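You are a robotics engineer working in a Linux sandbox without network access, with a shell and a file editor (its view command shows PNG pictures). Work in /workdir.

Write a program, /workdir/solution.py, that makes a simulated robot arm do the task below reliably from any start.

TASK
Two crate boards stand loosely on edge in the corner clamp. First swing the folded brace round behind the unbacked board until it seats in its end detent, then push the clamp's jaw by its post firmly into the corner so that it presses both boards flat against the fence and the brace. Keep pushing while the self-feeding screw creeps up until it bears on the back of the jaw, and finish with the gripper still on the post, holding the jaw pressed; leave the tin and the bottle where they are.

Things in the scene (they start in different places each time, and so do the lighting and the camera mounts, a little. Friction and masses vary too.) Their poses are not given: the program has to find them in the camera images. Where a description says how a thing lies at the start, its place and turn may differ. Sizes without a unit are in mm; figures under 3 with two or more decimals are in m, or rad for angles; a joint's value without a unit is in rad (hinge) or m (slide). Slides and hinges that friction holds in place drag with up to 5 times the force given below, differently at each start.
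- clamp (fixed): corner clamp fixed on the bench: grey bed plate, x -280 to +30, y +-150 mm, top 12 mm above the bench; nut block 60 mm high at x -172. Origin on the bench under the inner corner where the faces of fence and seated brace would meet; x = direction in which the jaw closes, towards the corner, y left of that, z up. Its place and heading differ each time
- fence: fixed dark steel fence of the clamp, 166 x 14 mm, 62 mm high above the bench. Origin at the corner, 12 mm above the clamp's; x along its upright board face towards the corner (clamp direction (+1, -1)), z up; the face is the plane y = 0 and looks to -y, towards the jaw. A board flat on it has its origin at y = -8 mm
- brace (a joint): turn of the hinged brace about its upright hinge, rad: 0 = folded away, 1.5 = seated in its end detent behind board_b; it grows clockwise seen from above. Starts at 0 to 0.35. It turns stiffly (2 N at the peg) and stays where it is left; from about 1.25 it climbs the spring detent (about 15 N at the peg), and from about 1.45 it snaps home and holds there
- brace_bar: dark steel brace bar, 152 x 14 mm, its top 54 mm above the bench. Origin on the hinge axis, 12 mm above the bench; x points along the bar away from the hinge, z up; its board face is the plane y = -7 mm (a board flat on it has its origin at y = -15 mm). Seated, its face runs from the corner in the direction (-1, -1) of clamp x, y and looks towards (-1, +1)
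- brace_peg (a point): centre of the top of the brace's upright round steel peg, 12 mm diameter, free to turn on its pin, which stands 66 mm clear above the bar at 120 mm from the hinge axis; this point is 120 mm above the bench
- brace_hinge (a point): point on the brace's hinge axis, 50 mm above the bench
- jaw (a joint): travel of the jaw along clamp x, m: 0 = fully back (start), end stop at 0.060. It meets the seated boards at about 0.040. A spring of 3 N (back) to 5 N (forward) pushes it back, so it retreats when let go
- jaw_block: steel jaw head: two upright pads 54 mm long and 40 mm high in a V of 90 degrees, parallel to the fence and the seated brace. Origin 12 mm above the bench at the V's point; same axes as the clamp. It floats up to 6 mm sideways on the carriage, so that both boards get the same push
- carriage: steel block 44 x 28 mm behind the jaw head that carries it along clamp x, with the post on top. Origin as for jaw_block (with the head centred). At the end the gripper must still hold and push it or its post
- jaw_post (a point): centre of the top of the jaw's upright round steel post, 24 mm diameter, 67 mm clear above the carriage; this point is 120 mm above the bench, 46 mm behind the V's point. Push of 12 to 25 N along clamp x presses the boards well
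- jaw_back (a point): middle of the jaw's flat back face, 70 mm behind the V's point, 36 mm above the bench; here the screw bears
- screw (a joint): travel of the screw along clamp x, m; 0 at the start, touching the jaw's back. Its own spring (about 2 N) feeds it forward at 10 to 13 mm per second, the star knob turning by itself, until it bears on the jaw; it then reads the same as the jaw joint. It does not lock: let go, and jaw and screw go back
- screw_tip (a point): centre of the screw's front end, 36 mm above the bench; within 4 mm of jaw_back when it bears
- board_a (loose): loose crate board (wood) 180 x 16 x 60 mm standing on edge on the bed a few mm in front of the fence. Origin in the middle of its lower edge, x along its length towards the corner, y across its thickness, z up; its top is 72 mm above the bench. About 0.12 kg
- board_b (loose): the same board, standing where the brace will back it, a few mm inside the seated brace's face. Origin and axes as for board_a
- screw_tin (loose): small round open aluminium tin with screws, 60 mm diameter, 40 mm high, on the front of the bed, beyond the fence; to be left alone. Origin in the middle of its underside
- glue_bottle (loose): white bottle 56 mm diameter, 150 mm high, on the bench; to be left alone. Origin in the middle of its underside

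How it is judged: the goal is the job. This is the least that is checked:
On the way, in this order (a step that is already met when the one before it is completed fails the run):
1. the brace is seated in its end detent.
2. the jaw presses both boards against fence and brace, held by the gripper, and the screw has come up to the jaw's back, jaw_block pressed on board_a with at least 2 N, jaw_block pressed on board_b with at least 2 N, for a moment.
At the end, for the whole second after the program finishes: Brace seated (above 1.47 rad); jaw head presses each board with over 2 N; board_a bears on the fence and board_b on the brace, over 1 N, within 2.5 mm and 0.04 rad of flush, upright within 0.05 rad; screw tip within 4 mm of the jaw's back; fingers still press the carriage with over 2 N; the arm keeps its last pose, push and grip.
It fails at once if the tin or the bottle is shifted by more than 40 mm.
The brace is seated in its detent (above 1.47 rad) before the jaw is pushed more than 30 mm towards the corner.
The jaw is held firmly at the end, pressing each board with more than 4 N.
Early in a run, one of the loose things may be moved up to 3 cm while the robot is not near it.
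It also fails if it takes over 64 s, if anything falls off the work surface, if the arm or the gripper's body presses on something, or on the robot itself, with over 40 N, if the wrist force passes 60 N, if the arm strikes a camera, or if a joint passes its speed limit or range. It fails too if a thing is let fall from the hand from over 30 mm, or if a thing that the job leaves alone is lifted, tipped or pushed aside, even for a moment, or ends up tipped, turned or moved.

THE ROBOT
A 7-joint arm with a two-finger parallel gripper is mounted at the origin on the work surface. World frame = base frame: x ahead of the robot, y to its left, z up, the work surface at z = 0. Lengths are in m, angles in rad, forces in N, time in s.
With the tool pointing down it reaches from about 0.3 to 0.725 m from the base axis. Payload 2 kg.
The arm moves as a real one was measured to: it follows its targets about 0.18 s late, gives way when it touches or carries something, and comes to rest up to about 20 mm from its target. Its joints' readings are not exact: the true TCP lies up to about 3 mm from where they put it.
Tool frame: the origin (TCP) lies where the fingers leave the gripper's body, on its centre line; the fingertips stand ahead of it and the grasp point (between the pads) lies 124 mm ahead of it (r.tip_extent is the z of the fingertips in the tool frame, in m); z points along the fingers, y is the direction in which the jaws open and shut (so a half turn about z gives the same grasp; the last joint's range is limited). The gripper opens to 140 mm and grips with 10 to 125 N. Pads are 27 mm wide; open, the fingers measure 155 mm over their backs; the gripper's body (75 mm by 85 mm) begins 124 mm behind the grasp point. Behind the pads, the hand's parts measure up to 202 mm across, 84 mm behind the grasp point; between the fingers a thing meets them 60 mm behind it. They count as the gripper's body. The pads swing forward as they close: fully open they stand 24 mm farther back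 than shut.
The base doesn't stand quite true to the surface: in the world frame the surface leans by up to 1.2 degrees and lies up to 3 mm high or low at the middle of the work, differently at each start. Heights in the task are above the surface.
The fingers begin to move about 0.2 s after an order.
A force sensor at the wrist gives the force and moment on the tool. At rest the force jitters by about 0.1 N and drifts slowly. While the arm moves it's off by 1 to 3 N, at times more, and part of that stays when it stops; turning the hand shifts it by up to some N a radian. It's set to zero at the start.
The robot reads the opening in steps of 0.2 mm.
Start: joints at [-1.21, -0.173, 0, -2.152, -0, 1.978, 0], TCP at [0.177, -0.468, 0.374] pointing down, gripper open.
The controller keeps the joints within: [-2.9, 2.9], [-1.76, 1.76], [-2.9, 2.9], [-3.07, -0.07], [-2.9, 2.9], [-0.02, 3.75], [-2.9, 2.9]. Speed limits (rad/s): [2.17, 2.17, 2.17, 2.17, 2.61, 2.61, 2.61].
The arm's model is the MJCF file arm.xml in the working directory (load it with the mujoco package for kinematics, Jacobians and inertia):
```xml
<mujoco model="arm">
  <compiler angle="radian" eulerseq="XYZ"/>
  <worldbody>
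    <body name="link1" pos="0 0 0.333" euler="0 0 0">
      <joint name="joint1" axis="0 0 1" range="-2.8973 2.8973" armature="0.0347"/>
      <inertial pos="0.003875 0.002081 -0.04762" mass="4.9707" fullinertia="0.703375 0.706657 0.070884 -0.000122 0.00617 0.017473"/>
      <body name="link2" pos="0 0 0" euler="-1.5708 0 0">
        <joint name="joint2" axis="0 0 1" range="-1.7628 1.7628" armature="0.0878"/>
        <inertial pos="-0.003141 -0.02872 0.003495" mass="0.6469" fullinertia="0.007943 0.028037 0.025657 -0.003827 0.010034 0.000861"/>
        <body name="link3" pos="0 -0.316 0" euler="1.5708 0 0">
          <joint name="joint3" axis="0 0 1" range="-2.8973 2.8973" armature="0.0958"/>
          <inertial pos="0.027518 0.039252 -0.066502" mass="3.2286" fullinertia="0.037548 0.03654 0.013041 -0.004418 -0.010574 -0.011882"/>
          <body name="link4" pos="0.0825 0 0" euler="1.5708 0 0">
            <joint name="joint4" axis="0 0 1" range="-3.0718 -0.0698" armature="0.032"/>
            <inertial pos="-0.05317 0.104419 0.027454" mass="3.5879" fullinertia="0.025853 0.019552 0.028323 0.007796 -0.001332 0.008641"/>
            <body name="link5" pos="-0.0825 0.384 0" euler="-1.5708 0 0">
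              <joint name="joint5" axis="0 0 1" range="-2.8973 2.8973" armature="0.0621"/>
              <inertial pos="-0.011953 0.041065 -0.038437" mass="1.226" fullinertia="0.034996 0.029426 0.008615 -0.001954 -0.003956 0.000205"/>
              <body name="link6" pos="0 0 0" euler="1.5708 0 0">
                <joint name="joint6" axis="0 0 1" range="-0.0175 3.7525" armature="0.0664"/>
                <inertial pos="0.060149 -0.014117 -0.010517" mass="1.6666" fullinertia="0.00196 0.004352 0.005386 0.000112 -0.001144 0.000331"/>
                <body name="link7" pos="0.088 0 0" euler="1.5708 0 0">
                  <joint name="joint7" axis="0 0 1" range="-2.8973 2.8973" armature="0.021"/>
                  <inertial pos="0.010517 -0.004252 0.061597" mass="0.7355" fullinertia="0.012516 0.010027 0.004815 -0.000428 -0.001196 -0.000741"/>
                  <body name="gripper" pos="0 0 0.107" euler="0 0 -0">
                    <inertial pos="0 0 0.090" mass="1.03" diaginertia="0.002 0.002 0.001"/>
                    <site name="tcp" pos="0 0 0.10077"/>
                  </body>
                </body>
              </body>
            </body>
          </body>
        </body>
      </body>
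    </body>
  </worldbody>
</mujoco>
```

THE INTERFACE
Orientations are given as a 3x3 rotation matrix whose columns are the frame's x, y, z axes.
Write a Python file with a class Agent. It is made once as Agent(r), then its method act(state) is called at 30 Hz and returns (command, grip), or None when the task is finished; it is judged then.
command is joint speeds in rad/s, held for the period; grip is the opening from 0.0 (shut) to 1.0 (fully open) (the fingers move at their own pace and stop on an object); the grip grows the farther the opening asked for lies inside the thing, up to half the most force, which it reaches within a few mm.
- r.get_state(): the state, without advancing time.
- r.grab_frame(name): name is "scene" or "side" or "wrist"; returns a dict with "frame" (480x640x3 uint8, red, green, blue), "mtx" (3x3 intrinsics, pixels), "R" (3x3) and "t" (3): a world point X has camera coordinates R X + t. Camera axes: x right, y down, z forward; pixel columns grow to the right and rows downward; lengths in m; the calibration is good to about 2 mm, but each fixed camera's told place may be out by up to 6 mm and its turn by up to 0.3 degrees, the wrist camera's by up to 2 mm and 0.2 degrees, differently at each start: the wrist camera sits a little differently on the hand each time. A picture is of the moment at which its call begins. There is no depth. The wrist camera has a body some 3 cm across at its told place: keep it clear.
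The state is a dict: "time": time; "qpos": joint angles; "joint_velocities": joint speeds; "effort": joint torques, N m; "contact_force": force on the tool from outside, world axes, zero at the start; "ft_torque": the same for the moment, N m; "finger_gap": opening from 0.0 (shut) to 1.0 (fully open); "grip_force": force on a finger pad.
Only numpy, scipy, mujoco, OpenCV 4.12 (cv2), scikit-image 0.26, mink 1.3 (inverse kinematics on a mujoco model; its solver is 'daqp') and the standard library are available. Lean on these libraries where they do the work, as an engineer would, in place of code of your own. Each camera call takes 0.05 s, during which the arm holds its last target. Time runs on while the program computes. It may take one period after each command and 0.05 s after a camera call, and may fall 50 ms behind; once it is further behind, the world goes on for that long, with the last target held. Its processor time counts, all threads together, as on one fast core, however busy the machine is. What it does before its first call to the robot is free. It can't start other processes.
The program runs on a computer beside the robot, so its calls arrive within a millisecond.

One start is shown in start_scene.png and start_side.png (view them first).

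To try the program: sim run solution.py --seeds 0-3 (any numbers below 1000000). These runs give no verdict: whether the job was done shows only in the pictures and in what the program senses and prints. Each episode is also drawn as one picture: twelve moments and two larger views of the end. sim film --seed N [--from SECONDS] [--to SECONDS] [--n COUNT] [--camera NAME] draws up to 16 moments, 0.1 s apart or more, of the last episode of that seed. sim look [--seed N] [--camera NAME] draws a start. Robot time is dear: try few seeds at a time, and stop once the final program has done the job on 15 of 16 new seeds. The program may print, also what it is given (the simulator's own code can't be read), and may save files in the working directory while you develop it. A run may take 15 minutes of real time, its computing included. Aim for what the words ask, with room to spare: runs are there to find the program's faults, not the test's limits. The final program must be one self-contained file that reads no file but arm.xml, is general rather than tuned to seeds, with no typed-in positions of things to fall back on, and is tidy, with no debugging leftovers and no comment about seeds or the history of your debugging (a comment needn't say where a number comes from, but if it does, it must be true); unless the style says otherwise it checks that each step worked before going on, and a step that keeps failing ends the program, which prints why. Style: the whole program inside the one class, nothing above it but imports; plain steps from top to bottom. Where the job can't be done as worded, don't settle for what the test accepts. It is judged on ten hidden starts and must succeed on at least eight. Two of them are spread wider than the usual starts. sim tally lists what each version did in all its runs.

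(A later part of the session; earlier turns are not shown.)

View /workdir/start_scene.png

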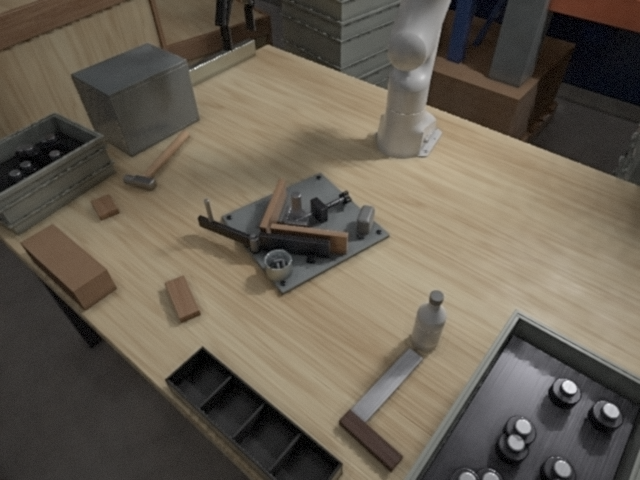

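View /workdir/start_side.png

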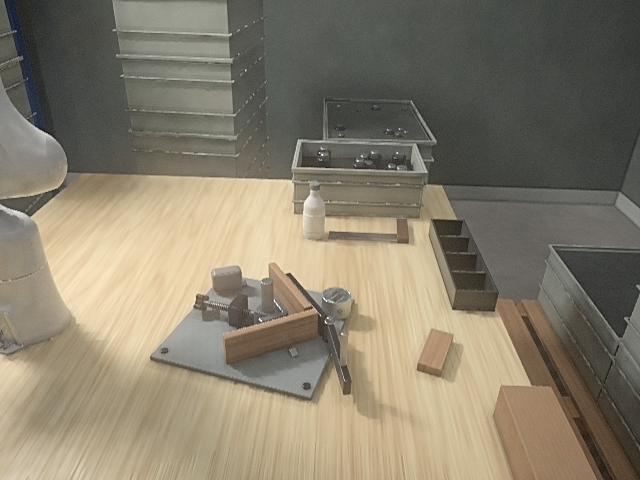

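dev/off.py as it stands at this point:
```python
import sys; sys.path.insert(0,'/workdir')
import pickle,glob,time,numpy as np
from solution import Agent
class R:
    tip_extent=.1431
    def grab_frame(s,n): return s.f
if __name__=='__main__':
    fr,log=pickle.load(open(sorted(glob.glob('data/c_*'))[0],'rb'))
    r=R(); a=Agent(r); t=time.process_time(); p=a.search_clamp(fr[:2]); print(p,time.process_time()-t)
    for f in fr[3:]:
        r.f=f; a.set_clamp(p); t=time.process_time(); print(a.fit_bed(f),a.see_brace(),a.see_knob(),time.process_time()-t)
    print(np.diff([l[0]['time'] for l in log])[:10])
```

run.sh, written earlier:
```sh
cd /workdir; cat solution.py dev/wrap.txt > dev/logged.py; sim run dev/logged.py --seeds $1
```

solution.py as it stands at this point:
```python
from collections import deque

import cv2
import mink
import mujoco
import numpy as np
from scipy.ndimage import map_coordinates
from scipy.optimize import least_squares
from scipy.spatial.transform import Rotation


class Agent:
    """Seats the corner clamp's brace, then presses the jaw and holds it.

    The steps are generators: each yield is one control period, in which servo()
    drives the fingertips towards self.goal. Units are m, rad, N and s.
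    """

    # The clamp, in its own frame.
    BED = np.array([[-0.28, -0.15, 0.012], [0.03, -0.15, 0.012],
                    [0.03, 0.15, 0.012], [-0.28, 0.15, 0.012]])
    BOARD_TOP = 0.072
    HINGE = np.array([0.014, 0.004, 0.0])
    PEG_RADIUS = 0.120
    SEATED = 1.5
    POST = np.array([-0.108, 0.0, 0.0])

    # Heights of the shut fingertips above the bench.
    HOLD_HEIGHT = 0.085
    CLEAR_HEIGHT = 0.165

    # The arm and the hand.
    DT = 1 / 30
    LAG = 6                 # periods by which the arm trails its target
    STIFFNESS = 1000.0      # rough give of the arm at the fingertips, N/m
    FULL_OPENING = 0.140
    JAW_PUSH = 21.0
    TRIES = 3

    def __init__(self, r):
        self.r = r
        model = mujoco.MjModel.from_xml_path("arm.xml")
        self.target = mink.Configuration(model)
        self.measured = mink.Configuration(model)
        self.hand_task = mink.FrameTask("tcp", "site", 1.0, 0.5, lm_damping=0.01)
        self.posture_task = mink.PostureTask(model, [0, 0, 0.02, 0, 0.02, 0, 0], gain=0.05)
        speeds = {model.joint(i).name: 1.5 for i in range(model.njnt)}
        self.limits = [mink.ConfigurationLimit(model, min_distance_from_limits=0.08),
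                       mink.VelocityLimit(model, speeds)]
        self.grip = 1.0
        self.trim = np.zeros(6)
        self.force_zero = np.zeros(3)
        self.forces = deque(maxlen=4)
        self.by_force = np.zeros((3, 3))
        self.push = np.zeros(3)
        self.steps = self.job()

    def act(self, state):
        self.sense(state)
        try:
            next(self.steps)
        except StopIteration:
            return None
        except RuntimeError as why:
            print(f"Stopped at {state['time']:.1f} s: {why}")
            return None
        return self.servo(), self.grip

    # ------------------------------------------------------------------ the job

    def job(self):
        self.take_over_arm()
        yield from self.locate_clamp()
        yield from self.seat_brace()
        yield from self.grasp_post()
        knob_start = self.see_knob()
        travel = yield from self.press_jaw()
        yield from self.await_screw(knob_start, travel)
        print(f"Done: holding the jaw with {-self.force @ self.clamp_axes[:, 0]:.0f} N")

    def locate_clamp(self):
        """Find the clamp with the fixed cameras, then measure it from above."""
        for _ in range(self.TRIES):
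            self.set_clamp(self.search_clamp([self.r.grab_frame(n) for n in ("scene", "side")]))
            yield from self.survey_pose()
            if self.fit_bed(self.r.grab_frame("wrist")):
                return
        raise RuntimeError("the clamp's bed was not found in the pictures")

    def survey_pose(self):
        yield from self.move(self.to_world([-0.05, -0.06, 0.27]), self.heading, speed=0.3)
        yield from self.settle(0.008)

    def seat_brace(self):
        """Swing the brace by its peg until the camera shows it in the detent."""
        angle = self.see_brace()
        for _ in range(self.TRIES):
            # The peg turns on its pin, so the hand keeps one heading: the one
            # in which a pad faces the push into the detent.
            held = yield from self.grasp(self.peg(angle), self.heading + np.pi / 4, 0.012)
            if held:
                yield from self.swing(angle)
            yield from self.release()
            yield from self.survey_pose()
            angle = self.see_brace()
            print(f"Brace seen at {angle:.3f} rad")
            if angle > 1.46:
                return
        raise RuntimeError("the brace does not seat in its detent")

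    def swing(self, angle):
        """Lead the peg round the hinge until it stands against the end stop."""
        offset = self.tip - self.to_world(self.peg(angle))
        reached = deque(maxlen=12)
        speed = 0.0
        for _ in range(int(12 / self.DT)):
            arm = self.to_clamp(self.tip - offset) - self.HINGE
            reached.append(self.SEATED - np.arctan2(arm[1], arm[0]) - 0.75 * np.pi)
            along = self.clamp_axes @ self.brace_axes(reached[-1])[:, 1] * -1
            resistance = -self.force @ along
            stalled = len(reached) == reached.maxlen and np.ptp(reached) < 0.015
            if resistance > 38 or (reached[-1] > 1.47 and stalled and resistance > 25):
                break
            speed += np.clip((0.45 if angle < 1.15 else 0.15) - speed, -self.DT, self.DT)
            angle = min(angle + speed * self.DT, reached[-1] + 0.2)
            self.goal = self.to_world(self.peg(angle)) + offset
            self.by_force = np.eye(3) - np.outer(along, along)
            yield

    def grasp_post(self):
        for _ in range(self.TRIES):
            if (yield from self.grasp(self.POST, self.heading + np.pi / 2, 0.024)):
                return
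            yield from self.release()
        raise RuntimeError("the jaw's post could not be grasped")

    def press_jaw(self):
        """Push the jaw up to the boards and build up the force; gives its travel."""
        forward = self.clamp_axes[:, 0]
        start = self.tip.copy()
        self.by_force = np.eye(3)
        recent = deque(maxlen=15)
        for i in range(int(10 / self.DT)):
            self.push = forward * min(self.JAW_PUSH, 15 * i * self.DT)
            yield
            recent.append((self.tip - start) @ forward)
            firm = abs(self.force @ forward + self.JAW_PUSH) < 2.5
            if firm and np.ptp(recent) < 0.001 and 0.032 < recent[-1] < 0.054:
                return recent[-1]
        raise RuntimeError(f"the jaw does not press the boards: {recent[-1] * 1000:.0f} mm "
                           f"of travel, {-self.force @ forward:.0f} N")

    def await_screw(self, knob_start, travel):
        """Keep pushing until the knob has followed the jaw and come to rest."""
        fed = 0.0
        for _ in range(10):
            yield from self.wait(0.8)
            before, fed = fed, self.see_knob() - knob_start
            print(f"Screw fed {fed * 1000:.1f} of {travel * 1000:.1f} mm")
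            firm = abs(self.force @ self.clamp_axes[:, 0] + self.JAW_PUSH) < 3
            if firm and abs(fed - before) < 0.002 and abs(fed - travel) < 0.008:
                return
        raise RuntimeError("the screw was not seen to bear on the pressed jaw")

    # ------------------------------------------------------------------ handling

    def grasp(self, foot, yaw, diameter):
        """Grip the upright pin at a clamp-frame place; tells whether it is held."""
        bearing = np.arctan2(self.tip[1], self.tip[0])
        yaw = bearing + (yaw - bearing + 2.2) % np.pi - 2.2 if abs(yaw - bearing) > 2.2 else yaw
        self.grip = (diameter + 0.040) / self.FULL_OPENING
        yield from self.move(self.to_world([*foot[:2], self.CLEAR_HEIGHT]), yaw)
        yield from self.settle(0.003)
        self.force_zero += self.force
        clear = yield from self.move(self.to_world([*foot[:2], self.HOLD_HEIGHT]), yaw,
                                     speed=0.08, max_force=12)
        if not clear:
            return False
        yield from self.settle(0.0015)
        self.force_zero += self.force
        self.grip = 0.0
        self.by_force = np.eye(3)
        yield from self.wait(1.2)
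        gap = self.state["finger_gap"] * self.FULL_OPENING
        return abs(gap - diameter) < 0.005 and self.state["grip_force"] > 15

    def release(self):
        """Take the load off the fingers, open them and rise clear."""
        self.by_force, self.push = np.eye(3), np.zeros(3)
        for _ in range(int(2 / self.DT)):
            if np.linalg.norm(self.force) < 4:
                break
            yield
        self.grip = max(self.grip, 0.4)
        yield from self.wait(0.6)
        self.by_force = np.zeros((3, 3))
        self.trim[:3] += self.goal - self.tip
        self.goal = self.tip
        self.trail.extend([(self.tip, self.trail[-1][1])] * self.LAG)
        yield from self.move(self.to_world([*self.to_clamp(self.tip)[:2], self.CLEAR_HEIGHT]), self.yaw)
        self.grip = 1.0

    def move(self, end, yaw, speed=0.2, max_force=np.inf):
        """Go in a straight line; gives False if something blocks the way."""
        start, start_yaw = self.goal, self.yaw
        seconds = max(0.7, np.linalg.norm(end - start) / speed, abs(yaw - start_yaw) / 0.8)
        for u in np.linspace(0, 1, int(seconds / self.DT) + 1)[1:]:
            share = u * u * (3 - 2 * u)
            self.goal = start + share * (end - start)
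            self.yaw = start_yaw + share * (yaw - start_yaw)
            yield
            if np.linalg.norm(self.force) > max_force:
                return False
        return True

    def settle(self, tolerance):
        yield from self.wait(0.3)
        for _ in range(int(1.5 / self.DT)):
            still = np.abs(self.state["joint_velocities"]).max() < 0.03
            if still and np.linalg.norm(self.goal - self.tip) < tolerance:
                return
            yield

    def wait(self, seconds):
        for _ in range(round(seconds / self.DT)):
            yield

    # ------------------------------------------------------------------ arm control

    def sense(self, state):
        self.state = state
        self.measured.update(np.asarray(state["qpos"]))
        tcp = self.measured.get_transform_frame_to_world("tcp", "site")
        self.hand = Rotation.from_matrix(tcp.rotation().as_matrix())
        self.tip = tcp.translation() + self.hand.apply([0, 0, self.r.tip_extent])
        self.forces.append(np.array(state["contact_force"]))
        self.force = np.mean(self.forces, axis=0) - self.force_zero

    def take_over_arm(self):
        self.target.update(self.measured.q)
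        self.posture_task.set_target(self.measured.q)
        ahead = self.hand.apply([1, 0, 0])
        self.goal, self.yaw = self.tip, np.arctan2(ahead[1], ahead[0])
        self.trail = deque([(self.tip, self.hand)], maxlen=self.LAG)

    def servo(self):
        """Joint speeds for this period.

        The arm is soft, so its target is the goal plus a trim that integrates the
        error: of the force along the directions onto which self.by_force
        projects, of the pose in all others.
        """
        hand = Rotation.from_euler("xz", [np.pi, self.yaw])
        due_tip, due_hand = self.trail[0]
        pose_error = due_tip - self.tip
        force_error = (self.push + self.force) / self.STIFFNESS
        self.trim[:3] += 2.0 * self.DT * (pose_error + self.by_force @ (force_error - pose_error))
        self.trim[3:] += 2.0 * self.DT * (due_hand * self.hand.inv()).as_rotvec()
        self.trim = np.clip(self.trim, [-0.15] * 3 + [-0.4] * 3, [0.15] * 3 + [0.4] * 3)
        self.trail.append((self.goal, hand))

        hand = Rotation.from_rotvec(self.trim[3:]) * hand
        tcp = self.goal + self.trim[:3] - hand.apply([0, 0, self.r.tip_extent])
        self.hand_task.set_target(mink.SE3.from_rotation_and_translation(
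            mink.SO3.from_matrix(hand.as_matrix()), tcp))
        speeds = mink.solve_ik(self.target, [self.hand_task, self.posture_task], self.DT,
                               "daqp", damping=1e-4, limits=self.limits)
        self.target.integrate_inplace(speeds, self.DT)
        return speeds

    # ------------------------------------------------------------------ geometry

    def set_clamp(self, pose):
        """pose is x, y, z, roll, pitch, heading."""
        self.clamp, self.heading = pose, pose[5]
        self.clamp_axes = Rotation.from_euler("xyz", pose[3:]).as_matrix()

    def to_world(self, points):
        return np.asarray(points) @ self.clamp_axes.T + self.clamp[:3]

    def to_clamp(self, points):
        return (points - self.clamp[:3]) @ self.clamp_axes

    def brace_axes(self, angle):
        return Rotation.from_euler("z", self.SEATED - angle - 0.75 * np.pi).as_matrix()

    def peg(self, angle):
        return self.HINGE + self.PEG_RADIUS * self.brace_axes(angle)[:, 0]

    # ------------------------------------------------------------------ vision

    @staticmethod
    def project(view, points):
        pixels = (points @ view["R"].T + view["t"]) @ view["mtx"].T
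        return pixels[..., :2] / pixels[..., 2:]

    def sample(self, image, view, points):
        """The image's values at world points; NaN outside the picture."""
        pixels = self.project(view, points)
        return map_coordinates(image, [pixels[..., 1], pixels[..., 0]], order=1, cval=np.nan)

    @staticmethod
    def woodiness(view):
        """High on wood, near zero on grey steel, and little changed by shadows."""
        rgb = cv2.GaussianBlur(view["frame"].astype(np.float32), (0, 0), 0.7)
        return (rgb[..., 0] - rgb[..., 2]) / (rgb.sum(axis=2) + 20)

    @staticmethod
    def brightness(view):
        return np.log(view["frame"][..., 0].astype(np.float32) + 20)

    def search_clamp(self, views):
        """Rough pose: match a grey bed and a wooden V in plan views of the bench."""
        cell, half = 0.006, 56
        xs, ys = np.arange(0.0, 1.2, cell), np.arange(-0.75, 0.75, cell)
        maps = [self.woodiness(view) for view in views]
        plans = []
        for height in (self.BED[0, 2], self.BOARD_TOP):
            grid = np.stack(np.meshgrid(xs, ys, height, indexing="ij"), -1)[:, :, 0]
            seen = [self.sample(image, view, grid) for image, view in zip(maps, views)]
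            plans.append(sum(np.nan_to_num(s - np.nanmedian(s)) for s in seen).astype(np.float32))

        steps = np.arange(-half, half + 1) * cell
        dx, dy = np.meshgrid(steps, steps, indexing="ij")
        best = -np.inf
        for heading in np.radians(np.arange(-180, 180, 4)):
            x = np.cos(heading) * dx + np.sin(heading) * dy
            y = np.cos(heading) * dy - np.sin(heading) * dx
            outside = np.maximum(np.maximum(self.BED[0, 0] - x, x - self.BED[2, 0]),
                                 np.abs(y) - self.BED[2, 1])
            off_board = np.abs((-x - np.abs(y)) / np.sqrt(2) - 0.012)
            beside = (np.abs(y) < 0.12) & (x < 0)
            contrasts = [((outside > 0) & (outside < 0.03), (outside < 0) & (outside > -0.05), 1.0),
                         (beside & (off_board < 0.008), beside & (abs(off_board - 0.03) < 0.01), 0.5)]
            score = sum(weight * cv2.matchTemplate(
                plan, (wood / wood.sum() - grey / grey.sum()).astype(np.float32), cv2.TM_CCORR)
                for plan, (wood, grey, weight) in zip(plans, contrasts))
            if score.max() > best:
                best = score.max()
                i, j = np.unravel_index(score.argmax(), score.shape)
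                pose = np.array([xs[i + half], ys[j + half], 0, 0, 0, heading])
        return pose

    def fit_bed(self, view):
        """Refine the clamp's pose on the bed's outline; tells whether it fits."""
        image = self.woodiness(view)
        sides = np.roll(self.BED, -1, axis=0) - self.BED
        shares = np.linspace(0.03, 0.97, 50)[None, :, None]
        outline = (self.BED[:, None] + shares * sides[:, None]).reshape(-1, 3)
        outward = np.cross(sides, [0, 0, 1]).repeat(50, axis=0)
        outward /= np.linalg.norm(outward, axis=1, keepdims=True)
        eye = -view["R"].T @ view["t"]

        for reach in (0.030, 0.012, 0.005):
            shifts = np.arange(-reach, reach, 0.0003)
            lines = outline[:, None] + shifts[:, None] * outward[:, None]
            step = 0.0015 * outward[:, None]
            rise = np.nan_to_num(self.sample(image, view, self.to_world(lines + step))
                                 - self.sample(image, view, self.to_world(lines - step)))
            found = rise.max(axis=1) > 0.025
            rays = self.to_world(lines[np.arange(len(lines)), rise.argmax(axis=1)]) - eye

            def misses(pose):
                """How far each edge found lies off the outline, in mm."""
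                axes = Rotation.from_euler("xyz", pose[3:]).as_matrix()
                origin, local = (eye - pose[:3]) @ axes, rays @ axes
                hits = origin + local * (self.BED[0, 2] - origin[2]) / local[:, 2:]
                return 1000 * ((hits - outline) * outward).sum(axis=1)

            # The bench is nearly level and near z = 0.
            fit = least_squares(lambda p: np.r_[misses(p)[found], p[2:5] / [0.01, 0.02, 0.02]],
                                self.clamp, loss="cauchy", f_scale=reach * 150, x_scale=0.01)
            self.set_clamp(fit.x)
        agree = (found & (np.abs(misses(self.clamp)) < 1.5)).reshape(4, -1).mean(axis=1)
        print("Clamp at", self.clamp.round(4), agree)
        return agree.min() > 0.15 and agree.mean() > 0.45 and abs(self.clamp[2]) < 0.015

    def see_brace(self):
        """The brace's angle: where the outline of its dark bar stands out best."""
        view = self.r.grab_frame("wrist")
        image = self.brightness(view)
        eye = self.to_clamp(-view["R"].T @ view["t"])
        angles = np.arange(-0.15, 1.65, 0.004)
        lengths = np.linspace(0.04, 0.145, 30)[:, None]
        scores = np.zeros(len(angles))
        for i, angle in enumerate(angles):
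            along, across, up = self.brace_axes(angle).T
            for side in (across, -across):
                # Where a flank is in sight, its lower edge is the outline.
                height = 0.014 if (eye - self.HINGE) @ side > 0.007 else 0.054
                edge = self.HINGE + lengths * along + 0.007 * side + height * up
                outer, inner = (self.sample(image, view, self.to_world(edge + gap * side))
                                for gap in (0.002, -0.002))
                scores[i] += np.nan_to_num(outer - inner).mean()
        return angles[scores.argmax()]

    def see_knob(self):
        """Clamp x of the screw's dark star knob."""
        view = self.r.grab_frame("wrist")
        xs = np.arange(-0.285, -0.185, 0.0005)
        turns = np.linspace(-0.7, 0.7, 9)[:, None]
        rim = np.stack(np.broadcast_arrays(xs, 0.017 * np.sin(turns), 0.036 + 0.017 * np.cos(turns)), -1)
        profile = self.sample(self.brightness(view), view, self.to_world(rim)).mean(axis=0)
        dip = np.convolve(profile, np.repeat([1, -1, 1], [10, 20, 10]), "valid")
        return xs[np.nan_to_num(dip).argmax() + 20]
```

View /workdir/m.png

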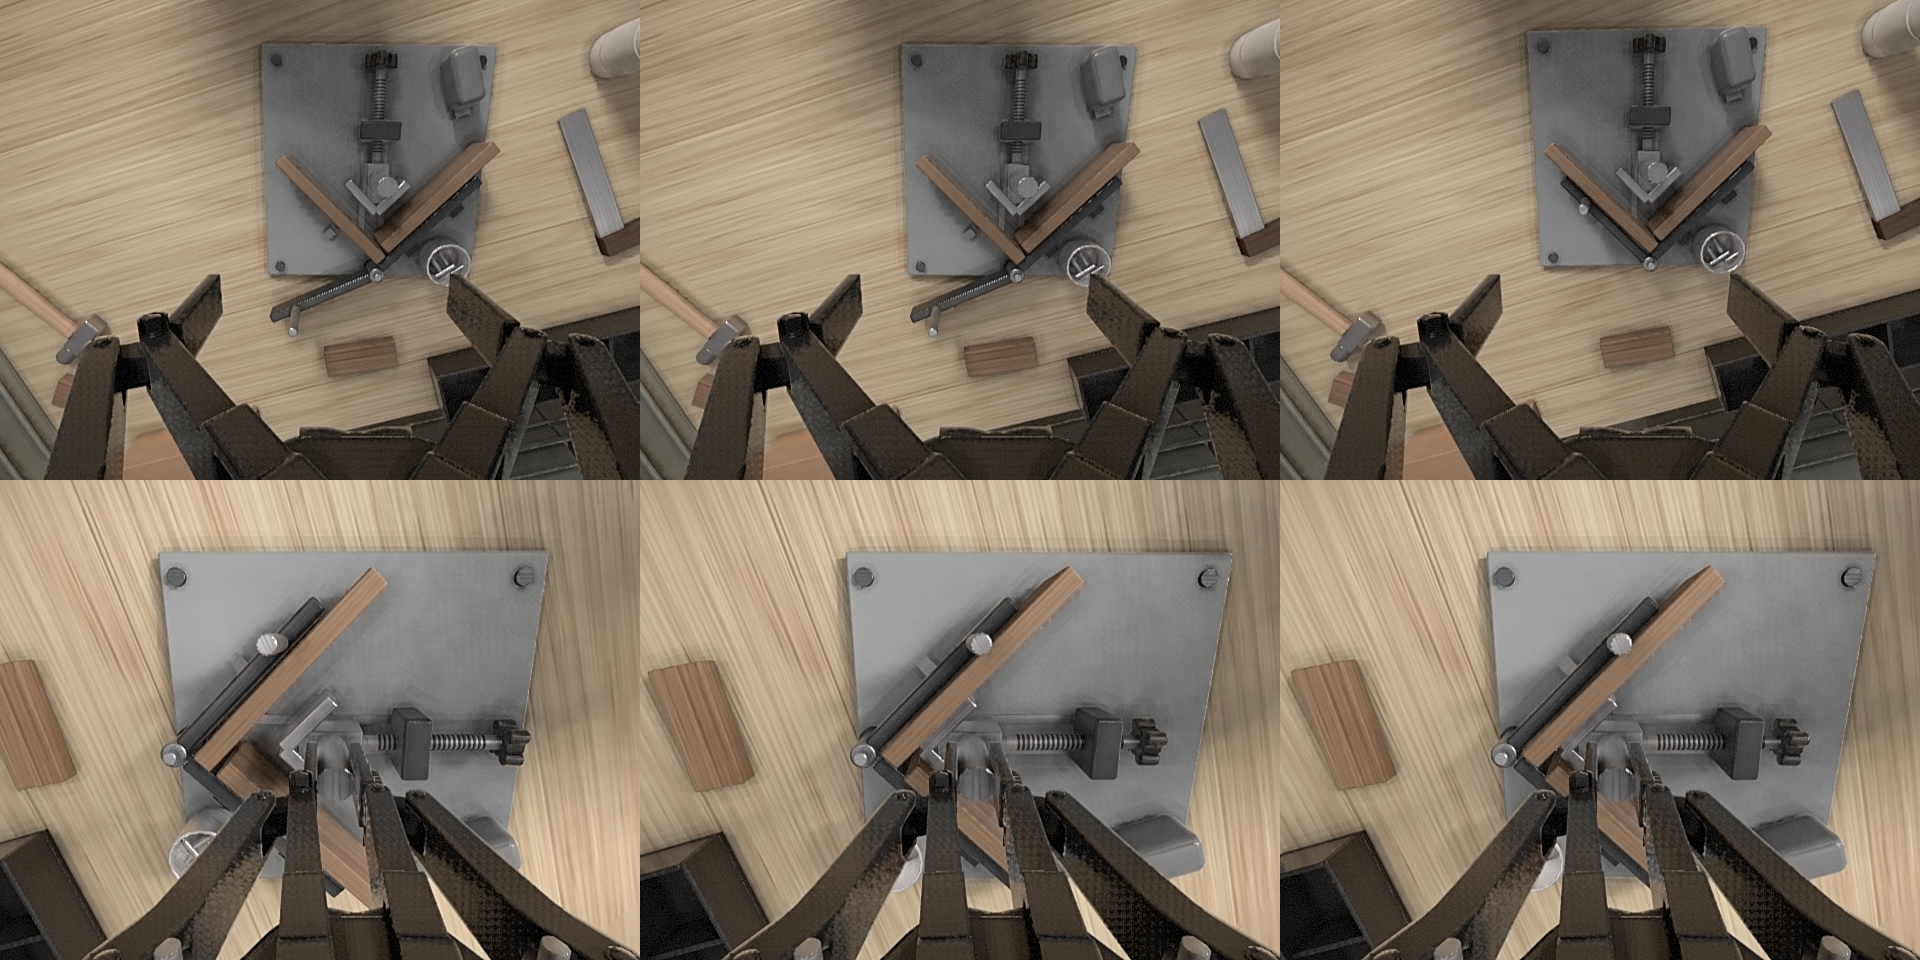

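```bash
cd /workdir; cat > dev/rect.py <<'E'
from off import *
import cv2
fr,log,c=pickle.load(open(sys.argv[1],'rb')); r=R(); a=Agent(r); a.set_clamp(c)
out=[]
for k,ang in ((3,.282),(4,1.5),(5,1.5)):
    f=fr[k]; g=np.mgrid[-.04:.04:.0002,-.02:.17:.0002]; al,ac,up=a.brace_axes(ang).T
    row=[]
    for z in (.054,.12):
        X=a.HINGE+g[0][...,None]*ac+g[1][...,None]*al+z*up; uv=a.project(f,a.to_world(X)).astype(np.float32)
        o=cv2.remap(f['frame'][:,:,::-1],uv[...,0],uv[...,1],cv2.INTER_CUBIC); o=cv2.convertScaleAbs(o,alpha=1.4)
        o[165,::4]=o[235,::4]=(0,255,0); o[::4,100]=o[::4,700]=(0,255,0); row.append(o)
    out.append(np.hstack(row))
cv2.imwrite('m.png',np.vstack(out))
for f in fr[3:]:
    a.set_clamp(c); a.fit_bed(f); r.f=f; print(a.see_brace())
E
python dev/rect.py data/r_658_48.pkl
```

View /workdir/m.png

```text
Clamp at [ 0.6582  0.0483 -0.0017 -0.0124  0.0065 -0.2855] [1.   0.58 0.8  0.96]
1.4860000000000015
Clamp at [ 0.6583  0.0483 -0.0022 -0.0133  0.0084 -0.2861] [1.   0.64 0.82 0.98]
1.4740000000000015
Clamp at [ 6.587e-01  5.360e-02 -1.000e-04  5.000e-03 -8.000e-04 -2.851e-01] [1.   0.72 0.16 0.8 ]
1.5180000000000016
Clamp at [ 6.598e-01  5.280e-02  2.000e-04  5.700e-03 -1.500e-03 -2.864e-01] [1.   0.76 0.18 0.84]
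1.5020000000000016
Clamp at [ 6.599e-01  5.280e-02  3.000e-04  6.400e-03 -1.700e-03 -2.862e-01] [1.   0.72 0.2  0.84]
1.5020000000000016
```

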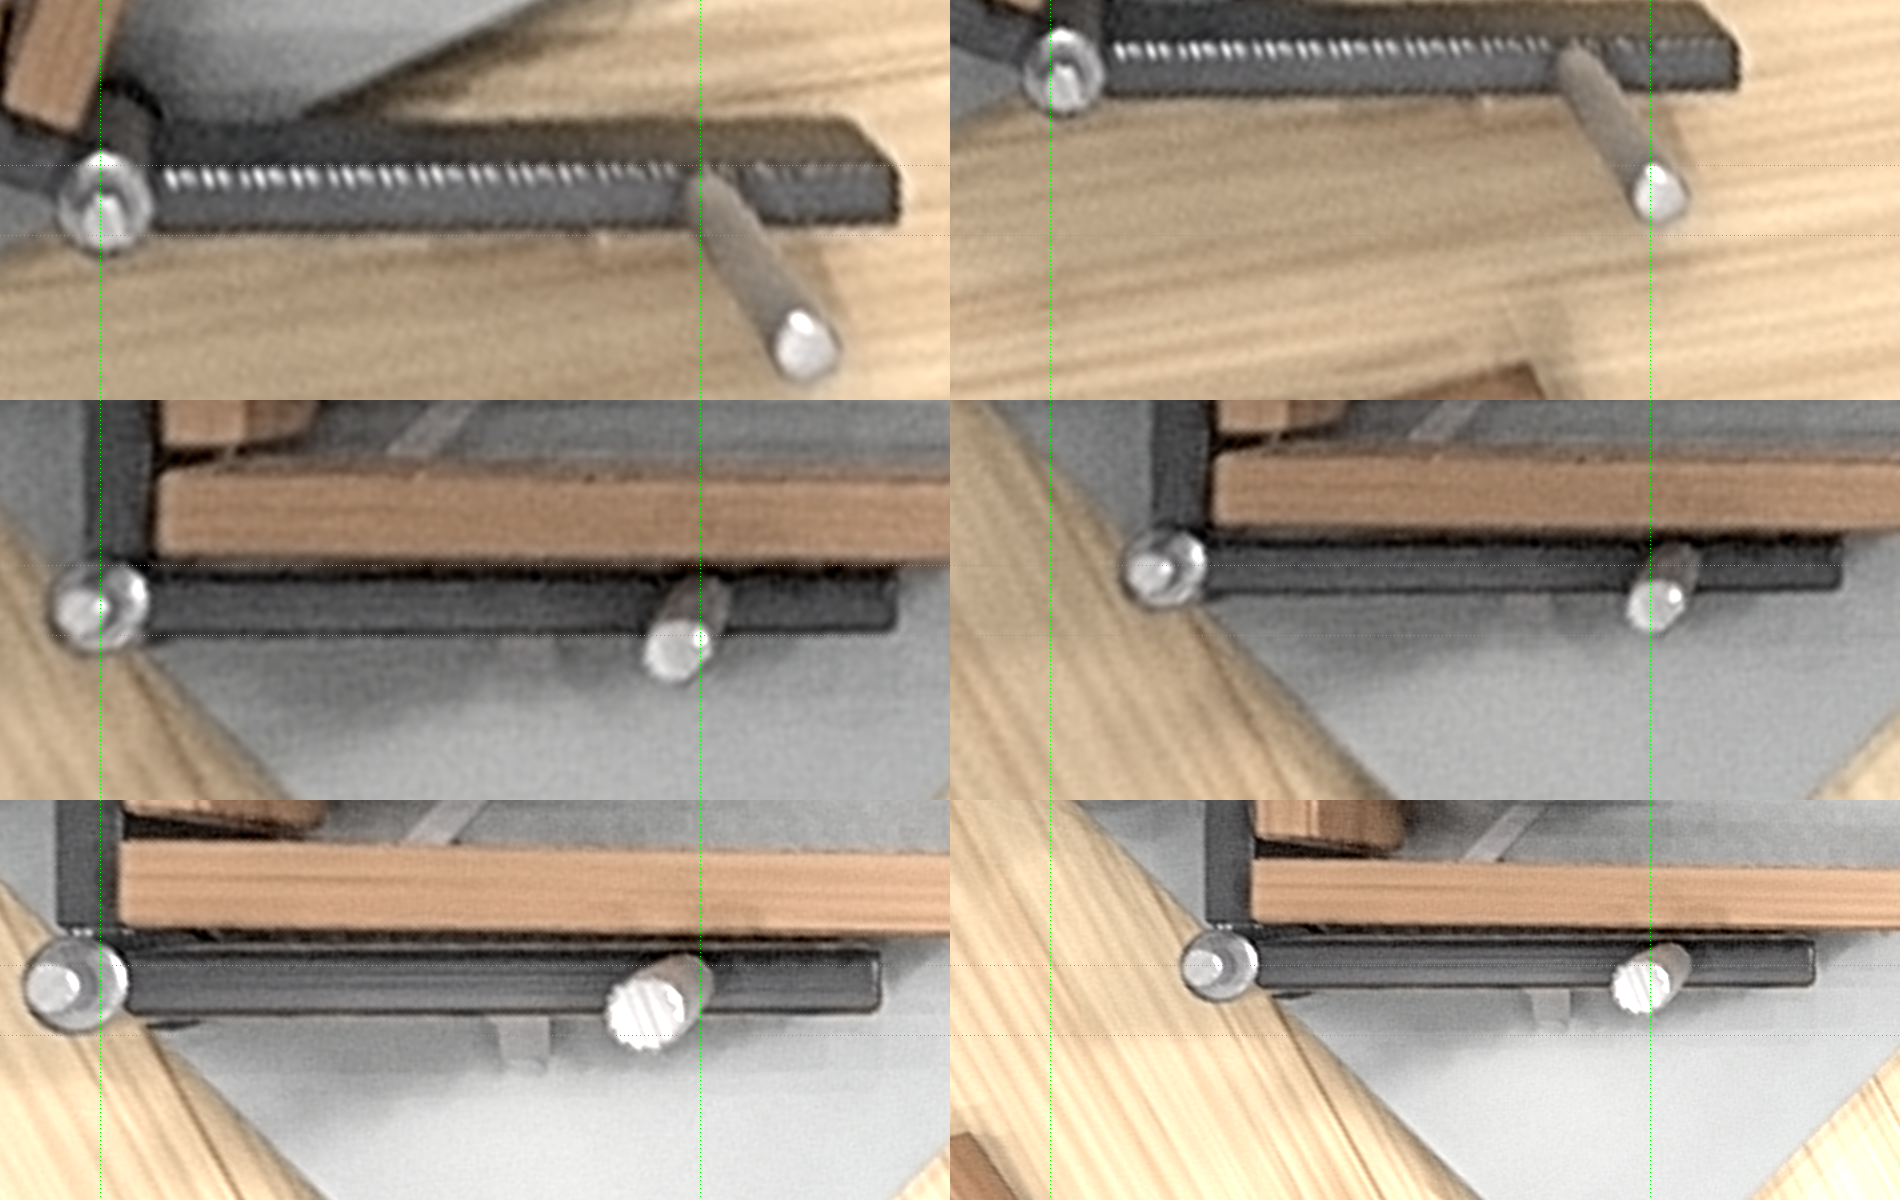

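```bash
cd /workdir; python - <<'E'
import re
s=open('solution.py').read()
def between(a,b,new):
    global s
    i=s.index(a); j=s.index(b,i); s=s[:i]+new+s[j:]
def rep(a,b):
    global s
    assert s.count(a)==1,a; s=s.replace(a,b)
rep('HOLD_HEIGHT = 0.085','HOLD_HEIGHT = 0.088'); rep('CLEAR_HEIGHT = 0.165','CLEAR_HEIGHT = 0.170')
rep('STIFFNESS = 1000.0 ','STIFFNESS = 600.0  ')
between('    def job(self):','    def swing(','''    def job(self):
        self.take_over_arm()
        self.search_clamp()
        yield from self.seat_brace()
        yield from self.grasp_post()
        knob_start = self.see_knob()
        travel = yield from self.press_jaw()
        yield from self.await_screw(knob_start, travel)
        print(f"Done: holding the jaw with {self.jaw_force():.0f} N")

    def survey(self):
        """Measure the clamp from above; gives the brace's angle."""
        for _ in range(self.TRIES):
            yield from self.move(self.to_world([-0.05, -0.06, 0.28]), self.heading, speed=0.25)
            yield from self.settle(0.010)
            view = self.r.grab_frame("wrist")
            angle = self.see_brace(view) if self.fit_bed(view) else None
            if angle is not None:
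                print(f"Brace seen at {angle:.3f} rad")
                return angle
            self.search_clamp()
        raise RuntimeError("the clamp's bed and brace were not found in the pictures")

    def seat_brace(self):
        """Swing the brace by its peg until the camera shows it in the detent."""
        angle = yield from self.survey()
        for _ in range(self.TRIES):
            # The peg turns on its pin, so the hand keeps one heading: the one
            # in which a pad faces the push into the detent.
            if (yield from self.grasp(self.peg(angle), self.heading + np.pi / 4, 0.012)):
                yield from self.swing(angle)
            yield from self.release()
            angle = yield from self.survey()
            if angle > 1.47:
                return
        raise RuntimeError("the brace does not seat in its detent")

''')
rep("along = self.clamp_axes @ self.brace_axes(reached[-1])[:, 1] * -1","along = -self.clamp_axes @ self.brace_axes(reached[-1])[:, 1]")
rep("stalled and resistance > 25","stalled and resistance > 28")
rep('''            yield from self.release()
        raise RuntimeError("the jaw's post''','''            yield from self.release()
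            yield from self.survey()
        raise RuntimeError("the jaw's post''')
between('        for i in range(int(10 / self.DT)):','    # ------------------------------------------------------------------ handling','''        for _ in range(int(10 / self.DT)):
            # Asking for only a little more than is felt keeps the approach slow.
            self.push = forward * min(self.JAW_PUSH, self.jaw_force() + 9)
            yield
            recent.append((self.tip - start) @ forward)
            firm = abs(self.jaw_force() - self.JAW_PUSH) < 2.5
            if firm and np.ptp(recent) < 0.001 and 0.032 < recent[-1] < 0.054:
                return recent[-1]
        raise RuntimeError(f"the jaw does not press the boards: {recent[-1] * 1000:.0f} mm "
                           f"of travel, {self.jaw_force():.0f} N")

    def await_screw(self, knob_start, travel):
        """Keep pushing until the knob has followed the jaw and come to rest."""
        fed = 0.0
        for _ in range(8):
            yield from self.wait(1.0)
            before, fed = fed, self.see_knob() - knob_start
            firm = abs(self.jaw_force() - self.JAW_PUSH) < 2.5
            if firm and abs(fed - before) < 0.002 and abs(fed - travel) < 0.006:
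                print(f"Jaw pushed {travel * 1000:.1f} mm, screw fed {fed * 1000:.1f} mm")
                return
        raise RuntimeError(f"the screw was not seen to bear on the pressed jaw: {fed * 1000:.0f} "
                           f"of {travel * 1000:.0f} mm fed, {self.jaw_force():.0f} N")

    def jaw_force(self):
        return -self.force @ self.clamp_axes[:, 0]

''')
between("        bearing = np.arctan2(self.tip","        self.grip = (diameter",'''        # Of the two like grasps, take the one that turns the last joint least.
        x, y, _ = self.to_world(foot)
        yaw -= np.pi * np.round((yaw - np.arctan2(y, x)) / np.pi)
''')
rep("return abs(gap - diameter) < 0.005 and","return abs(gap - diameter) < 0.006 and")
rep('''        for _ in range(int(2 / self.DT)):
            if np.linalg.norm(self.force) < 4:''','''        for _ in range(int(3.5 / self.DT)):
            if np.linalg.norm(self.force) < 2:''')
rep("speed=0.2, max_force","speed=0.14, max_force")
rep('''    def search_clamp(self, views):
        """Rough pose: match a grey bed and a wooden V in plan views of the bench."""
''','''    def search_clamp(self):
        """Rough pose: match a grey bed and a wooden V in plan views of the bench."""
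        views = [self.r.grab_frame(name) for name in ("scene", "side")]
''')
rep("        return pose\n","        self.set_clamp(pose)\n")
between("    def see_brace(self):","    def see_knob",'''    def see_brace(self, view):
        """The angle at which the brace's dark bar stands out best, or None.

        The view is from the bar's board side, so its far top edge is always in sight.
        """
        image = self.brightness(view)
        angles = np.arange(-0.15, 1.65, 0.004)
        axes = np.array([self.brace_axes(angle) for angle in angles])
        lengths = np.linspace(0.04, 0.145, 30)

        def strip(across, height):
            """Median brightness along a line on the bar, for each angle."""
            line = np.stack(np.broadcast_arrays(lengths, across, height))
            points = self.HINGE + (axes @ line).transpose(0, 2, 1)
            return np.median(self.sample(image, view, self.to_world(points)), axis=1)

        top = strip(0.002, 0.054)
        darker = np.minimum(strip(0.011, 0.054), strip(-0.012, 0.012)) - top
        edge = strip(0.008, 0.054) - strip(0.005, 0.054)
        best = np.nan_to_num(np.where(darker > 0.6 * np.nanmax(darker), edge, -1)).argmax()
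        print("darker", darker[best], "edge", edge[best], "other", np.nanmax(darker[abs(angles - angles[best]) > 0.2]))
        return angles[best] if darker[best] > 0.1 else None

''')
open('solution.py','w').write(s)
E
cat > dev/off.py <<'E'
import sys; sys.path.insert(0,'/workdir')
import pickle,glob,time,numpy as np
from solution import Agent
class R:
    tip_extent=.1431
    def grab_frame(s,n): return s.f[n] if n in s.f else s.f
E
cat > dev/t1.py <<'E'
from off import *
fr,log,c=pickle.load(open(sys.argv[1],'rb')); r=R(); a=Agent(r)
for f in fr[2:5]:
    a.set_clamp(c); print(a.see_brace(f)); a.fit_bed(f); print(a.see_brace(f))
E
python dev/t1.py data/r_658_48.pkl
```

```text
darker 0.31482697 edge 0.4758973 other 0.40102577
0.28600000000000037
Clamp at [ 0.6583  0.0485 -0.0014 -0.0161  0.0059 -0.2851] [1.   0.58 0.74 0.98]
darker 0.3152423 edge 0.48103857 other 0.4020133
0.28600000000000037
darker 0.32754183 edge 0.39595747 other 0.42107105
0.27800000000000036
Clamp at [ 0.6582  0.0483 -0.0017 -0.0124  0.0065 -0.2855] [1.   0.58 0.8  0.96]
darker 0.31234694 edge 0.4112692 other 0.40877914
0.27800000000000036
darker 0.2360735 edge 0.3558526 other 0.27087736
1.4860000000000015
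Clamp at [ 0.6583  0.0483 -0.0022 -0.0133  0.0084 -0.2861] [1.   0.64 0.82 0.98]
darker 0.23239517 edge 0.38827658 other 0.26777077
1.4900000000000015
```

```bash
cd /workdir; cat > dev/t2.py <<'E'
from off import *
fr,log,c=pickle.load(open(sys.argv[1],'rb')); r=R(); a=Agent(r); a.set_clamp(c)
np.set_printoptions(precision=2,suppress=True,linewidth=200)
for view in (fr[2],fr[4]):
    image=a.brightness(view); angles=np.arange(-.14,1.66,.04); axes=np.array([a.brace_axes(x) for x in angles]); lengths=np.linspace(.04,.145,30)
    def strip(across,height):
        line=np.stack(np.broadcast_arrays(lengths,across,height)); p=a.HINGE+(axes@line).transpose(0,2,1)
        return np.median(a.sample(image,view,a.to_world(p)),axis=1)
    print(np.c_[angles,strip(.011,.054),strip(.002,.054),strip(-.012,.012),strip(-.02,.012)])
E
python dev/t2.py data/r_658_48.pkl
```

```text
[[-0.14  5.04  5.03  4.84  4.59]
 [-0.1   5.04  5.01  4.73  4.56]
 [-0.06  5.03  5.    4.6   4.5 ]
 [-0.02  5.02  5.    4.57  4.44]
 [ 0.02  5.01  4.99  4.53  4.43]
 [ 0.06  5.    4.96  4.31  4.52]
 [ 0.1   4.99  4.94  4.35  4.59]
 [ 0.14  4.98  4.9   4.47  4.82]
 [ 0.18  4.95  4.84  4.59  4.95]
 [ 0.22  4.92  4.74  4.96  4.87]
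 [ 0.26  4.87  4.46  5.01  4.87]
 [ 0.3   4.89  4.55  4.85  4.94]
 [ 0.34  4.65  4.57  4.85  4.98]
 [ 0.38  4.53  4.57  4.88  4.99]
 [ 0.42  4.54  4.54  4.92  4.98]
 [ 0.46  4.56  4.64  4.96  5.  ]
 [ 0.5   4.54  4.99  4.99  5.01]
 [ 0.54  4.69  5.02  5.    5.  ]
 [ 0.58  4.92  5.05  5.    5.  ]
 [ 0.62  5.    4.81  5.    5.01]
 [ 0.66  5.05  4.63  5.01  5.02]
 [ 0.7   4.93  4.56  5.02  5.03]
 [ 0.74  4.74  4.86  5.02  5.02]
 [ 0.78  4.63  4.99  5.02  5.02]
 [ 0.82  4.6   4.97  5.03  5.02]
 [ 0.86  4.91  5.    5.03  5.02]
 [ 0.9   4.98  5.02  5.02  5.01]
 [ 0.94  5.    5.02  5.02  5.01]
 [ 0.98  5.01  5.02  5.01  4.99]
 [ 1.02  5.02  5.02  5.    4.96]
 [ 1.06  5.02  5.02  4.99  4.92]
 [ 1.1   5.02  5.02  4.96  4.88]
 [ 1.14  5.03  5.02  4.92  4.85]
 [ 1.18  5.02  5.02  4.87  4.73]
 [ 1.22  5.02  5.01  4.83  4.69]
 [ 1.26  5.01  5.    4.74  4.65]
 [ 1.3   5.01  4.98  4.62  4.59]
 [ 1.34  5.    4.93  4.61  4.67]
 [ 1.38  4.99  4.88  4.57  4.9 ]
 [ 1.42  4.97  4.83  4.65  4.9 ]
 [ 1.46  4.92  4.73  4.91  4.93]
 [ 1.5   4.86  4.62  4.91  4.93]
 [ 1.54  4.77  4.56  4.92  4.69]
 [ 1.58  4.63  4.59  4.89  4.64]
 [ 1.62  4.59  4.72  4.72  4.62]]
[[-0.14  5.18  5.2   5.17  5.14]
 [-0.1   5.19  5.2   5.14  5.15]
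 [-0.06  5.2   5.2   5.14  5.16]
 [-0.02  5.2   5.21  5.16  5.16]
 [ 0.02  5.21  5.2   5.15  5.17]
 [ 0.06  5.21  5.2   5.16  5.19]
 [ 0.1   5.2   5.19  5.17  5.18]
 [ 0.14  5.2   5.17  5.19  5.16]
 [ 0.18  5.19  5.16  5.19  5.13]
 [ 0.22  5.18  5.17  5.17  5.07]
 [ 0.26  5.16  5.15  5.16  5.02]
 [ 0.3   5.2   5.17  5.1   5.  ]
 [ 0.34  5.16  5.16  5.01  5.  ]
 [ 0.38  5.17  5.2   5.01  4.99]
 [ 0.42  5.15  5.18  4.99  4.98]
 [ 0.46  5.15  5.16  4.95  5.01]
 [ 0.5   5.2   5.24  4.99  5.  ]
 [ 0.54  5.17  5.21  5.    4.99]
 [ 0.58  5.23  5.18  5.    5.  ]
 [ 0.62  5.22  5.03  5.    5.01]
 [ 0.66  5.19  4.91  5.    5.01]
 [ 0.7   5.12  4.76  5.01  5.02]
 [ 0.74  4.99  4.99  5.01  5.01]
 [ 0.78  4.78  5.02  5.01  5.01]
 [ 0.82  4.91  5.    5.01  5.01]
 [ 0.86  4.97  5.    5.01  5.  ]
 [ 0.9   5.01  5.01  5.    4.99]
 [ 0.94  5.01  5.01  5.    4.96]
 [ 0.98  5.01  5.02  4.98  4.93]
 [ 1.02  5.01  5.01  4.96  4.77]
 [ 1.06  5.01  5.01  4.93  4.7 ]
 [ 1.1   5.01  5.01  4.82  4.56]
 [ 1.14  5.01  5.    4.68  4.54]
 [ 1.18  5.01  4.99  4.64  4.4 ]
 [ 1.22  5.01  4.98  4.55  4.53]
 [ 1.26  5.    4.95  4.36  4.41]
 [ 1.3   4.99  4.87  4.25  4.31]
 [ 1.34  4.95  4.74  4.17  4.7 ]
 [ 1.38  4.91  4.66  4.21  4.88]
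 [ 1.42  4.81  4.59  4.61  4.89]
 [ 1.46  4.66  4.42  4.9   4.91]
 [ 1.5   4.6   4.36  4.89  4.9 ]
 [ 1.54  4.52  4.23  4.89  4.7 ]
 [ 1.58  4.31  4.23  4.89  4.65]
 [ 1.62  4.22  4.72  4.71  4.62]]
```

```bash
cd /workdir; python - <<'E'
s=open('solution.py').read()
def between(a,b,new):
    global s
    i=s.index(a); j=s.index(b,i); s=s[:i]+new+s[j:]
between('''    def brightness(view):''','    def search_clamp','''    def brightness(view):
        """Low only on dark steel: a warm tint counts as light, so shaded wood is not."""
        red, _, blue = cv2.split(view["frame"].astype(np.float32))
        return np.log(red + 2 * cv2.GaussianBlur(np.maximum(red - blue, 0), (0, 0), 0.7) + 20)

''')
between("        top = strip(0.002","    def see_knob",'''        darker = np.minimum(strip(0.014, 0.054), strip(-0.014, 0.012)) - strip(0.001, 0.054)
        edge = strip(0.0085, 0.054) - strip(0.005, 0.054)
        scores = np.sqrt(np.fmax(darker, 0) * np.fmax(edge, 0))
        self.dbg = angles, scores
        return angles[scores.argmax()] if scores.max() > 0.12 else None

''')
s=s.replace("np.arange(-0.15, 1.65, 0.004)","np.arange(-0.15, 1.6, 0.004)")
open('solution.py','w').write(s)
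E
cat > dev/t1.py <<'E'
from off import *
import io,contextlib
for n in sys.argv[1:]:
  fr,log,c=pickle.load(open(n,'rb')); r=R(); a=Agent(r); print(n)
  for f in fr:
    if f['name']!='wrist' or (-f['R'].T@f['t'])[2]<.45: continue
    a.set_clamp(c); 
    with contextlib.redirect_stdout(io.StringIO()) as o: a.fit_bed(f)
    b=a.see_brace(f); an,sc=a.dbg; m=abs(an-an[sc.argmax()])>.08
    print('  ',o.getvalue().strip(),'%.3f %.2f | other %.3f %.2f'%(an[sc.argmax()],sc.max(),an[m][sc[m].argmax()],sc[m].max()))
E
python dev/t1.py data/r_658_48.pkl; bash dev/run.sh 1-4
```

```text
data/r_658_48.pkl
   Clamp at [ 0.6583  0.0485 -0.0014 -0.0161  0.0059 -0.2851] [1.   0.58 0.74 0.98] 0.286 0.59 | other 1.518 0.19
   Clamp at [ 0.6582  0.0483 -0.0017 -0.0124  0.0065 -0.2855] [1.   0.58 0.8  0.96] 0.274 0.58 | other 1.526 0.19
   Clamp at [ 0.6583  0.0483 -0.0022 -0.0133  0.0084 -0.2861] [1.   0.64 0.82 0.98] 1.490 0.36 | other 1.398 0.20
seed 1: ran (42.49 s, 1.14 s of it while the program computed)
  peaks (forces smoothed over 0.04 s; joint_speed as a share of its limit): {'wrist_N': 30.25, 'joint_speed': 0.48}
  printed:
    Clamp at [ 0.5767  0.1753 -0.0033  0.004   0.0126  0.2688] [1.   0.3  0.86 0.98]
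    Brace seen at 0.098 rad
    Clamp at [ 0.5762  0.175  -0.0037  0.0126  0.0053  0.2667] [1.   0.3  0.84 0.96]
    Brace seen at 1.498 rad
    Stopped at 41.1 s: the screw was not seen to bear on the pressed jaw: 7 of 41 mm fed, 21 N
    data/r_576_175.pkl
seed 2: ran (41.76 s, 1.01 s of it while the program computed)
  peaks (forces smoothed over 0.04 s; joint_speed as a share of its limit): {'wrist_N': 30.35, 'joint_speed': 0.48}
  printed:
    Clamp at [ 0.6058 -0.0524 -0.0092 -0.01    0.016  -0.2419] [1.   0.54 0.78 1.  ]
    Brace seen at 0.206 rad
    Clamp at [ 0.6058 -0.0524 -0.0097 -0.0068  0.0166 -0.2417] [1.   0.66 0.84 1.  ]
    Brace seen at 1.502 rad
    Stopped at 40.4 s: the screw was not seen to bear on the pressed jaw: 52 of 39 mm fed, 21 N
    data/r_606_-52.pkl
seed 3: ran (36.13 s, 0.95 s of it while the program computed)
  peaks (forces smoothed over 0.04 s; joint_speed as a share of its limit): {'wrist_N': 29.53, 'joint_speed': 0.49}
  printed:
    Clamp at [ 0.6007 -0.114  -0.0038 -0.0123 -0.0203  0.2113] [1.   0.5  0.74 0.86]
    Brace seen at 0.334 rad
    Clamp at [ 0.6005 -0.1142 -0.004  -0.0077 -0.0209  0.2109] [0.98 0.64 0.78 0.92]
    Brace seen at 1.498 rad
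    Jaw pushed 40.7 mm, screw fed 40.5 mm
    Done: holding the jaw with 20 N
    data/r_600_-114.pkl
seed 4: ran (36.07 s, 0.95 s of it while the program computed)
  peaks (forces smoothed over 0.04 s; joint_speed as a share of its limit): {'wrist_N': 29.74, 'joint_speed': 0.48}
  printed:
    Clamp at [ 0.6096  0.0776 -0.0038 -0.0192  0.0234  0.0041] [1.   0.62 0.76 1.  ]
    Brace seen at 0.110 rad
    Clamp at [ 0.6097  0.0775 -0.0043 -0.0186  0.0252  0.0037] [1.   0.7  0.76 1.  ]
    Brace seen at 1.506 rad
    Jaw pushed 40.4 mm, screw fed 40.5 mm
    Done: holding the jaw with 20 N
    data/r_610_78.pkl
seed 1 drawn, picture: /workdir/pics/film_6_1.png
seed 2 drawn, picture: /workdir/pics/film_6_2.png
seed 3 drawn, picture: /workdir/pics/film_6_3.png
seed 4 drawn, picture: /workdir/pics/film_6_4.png
4 run
```

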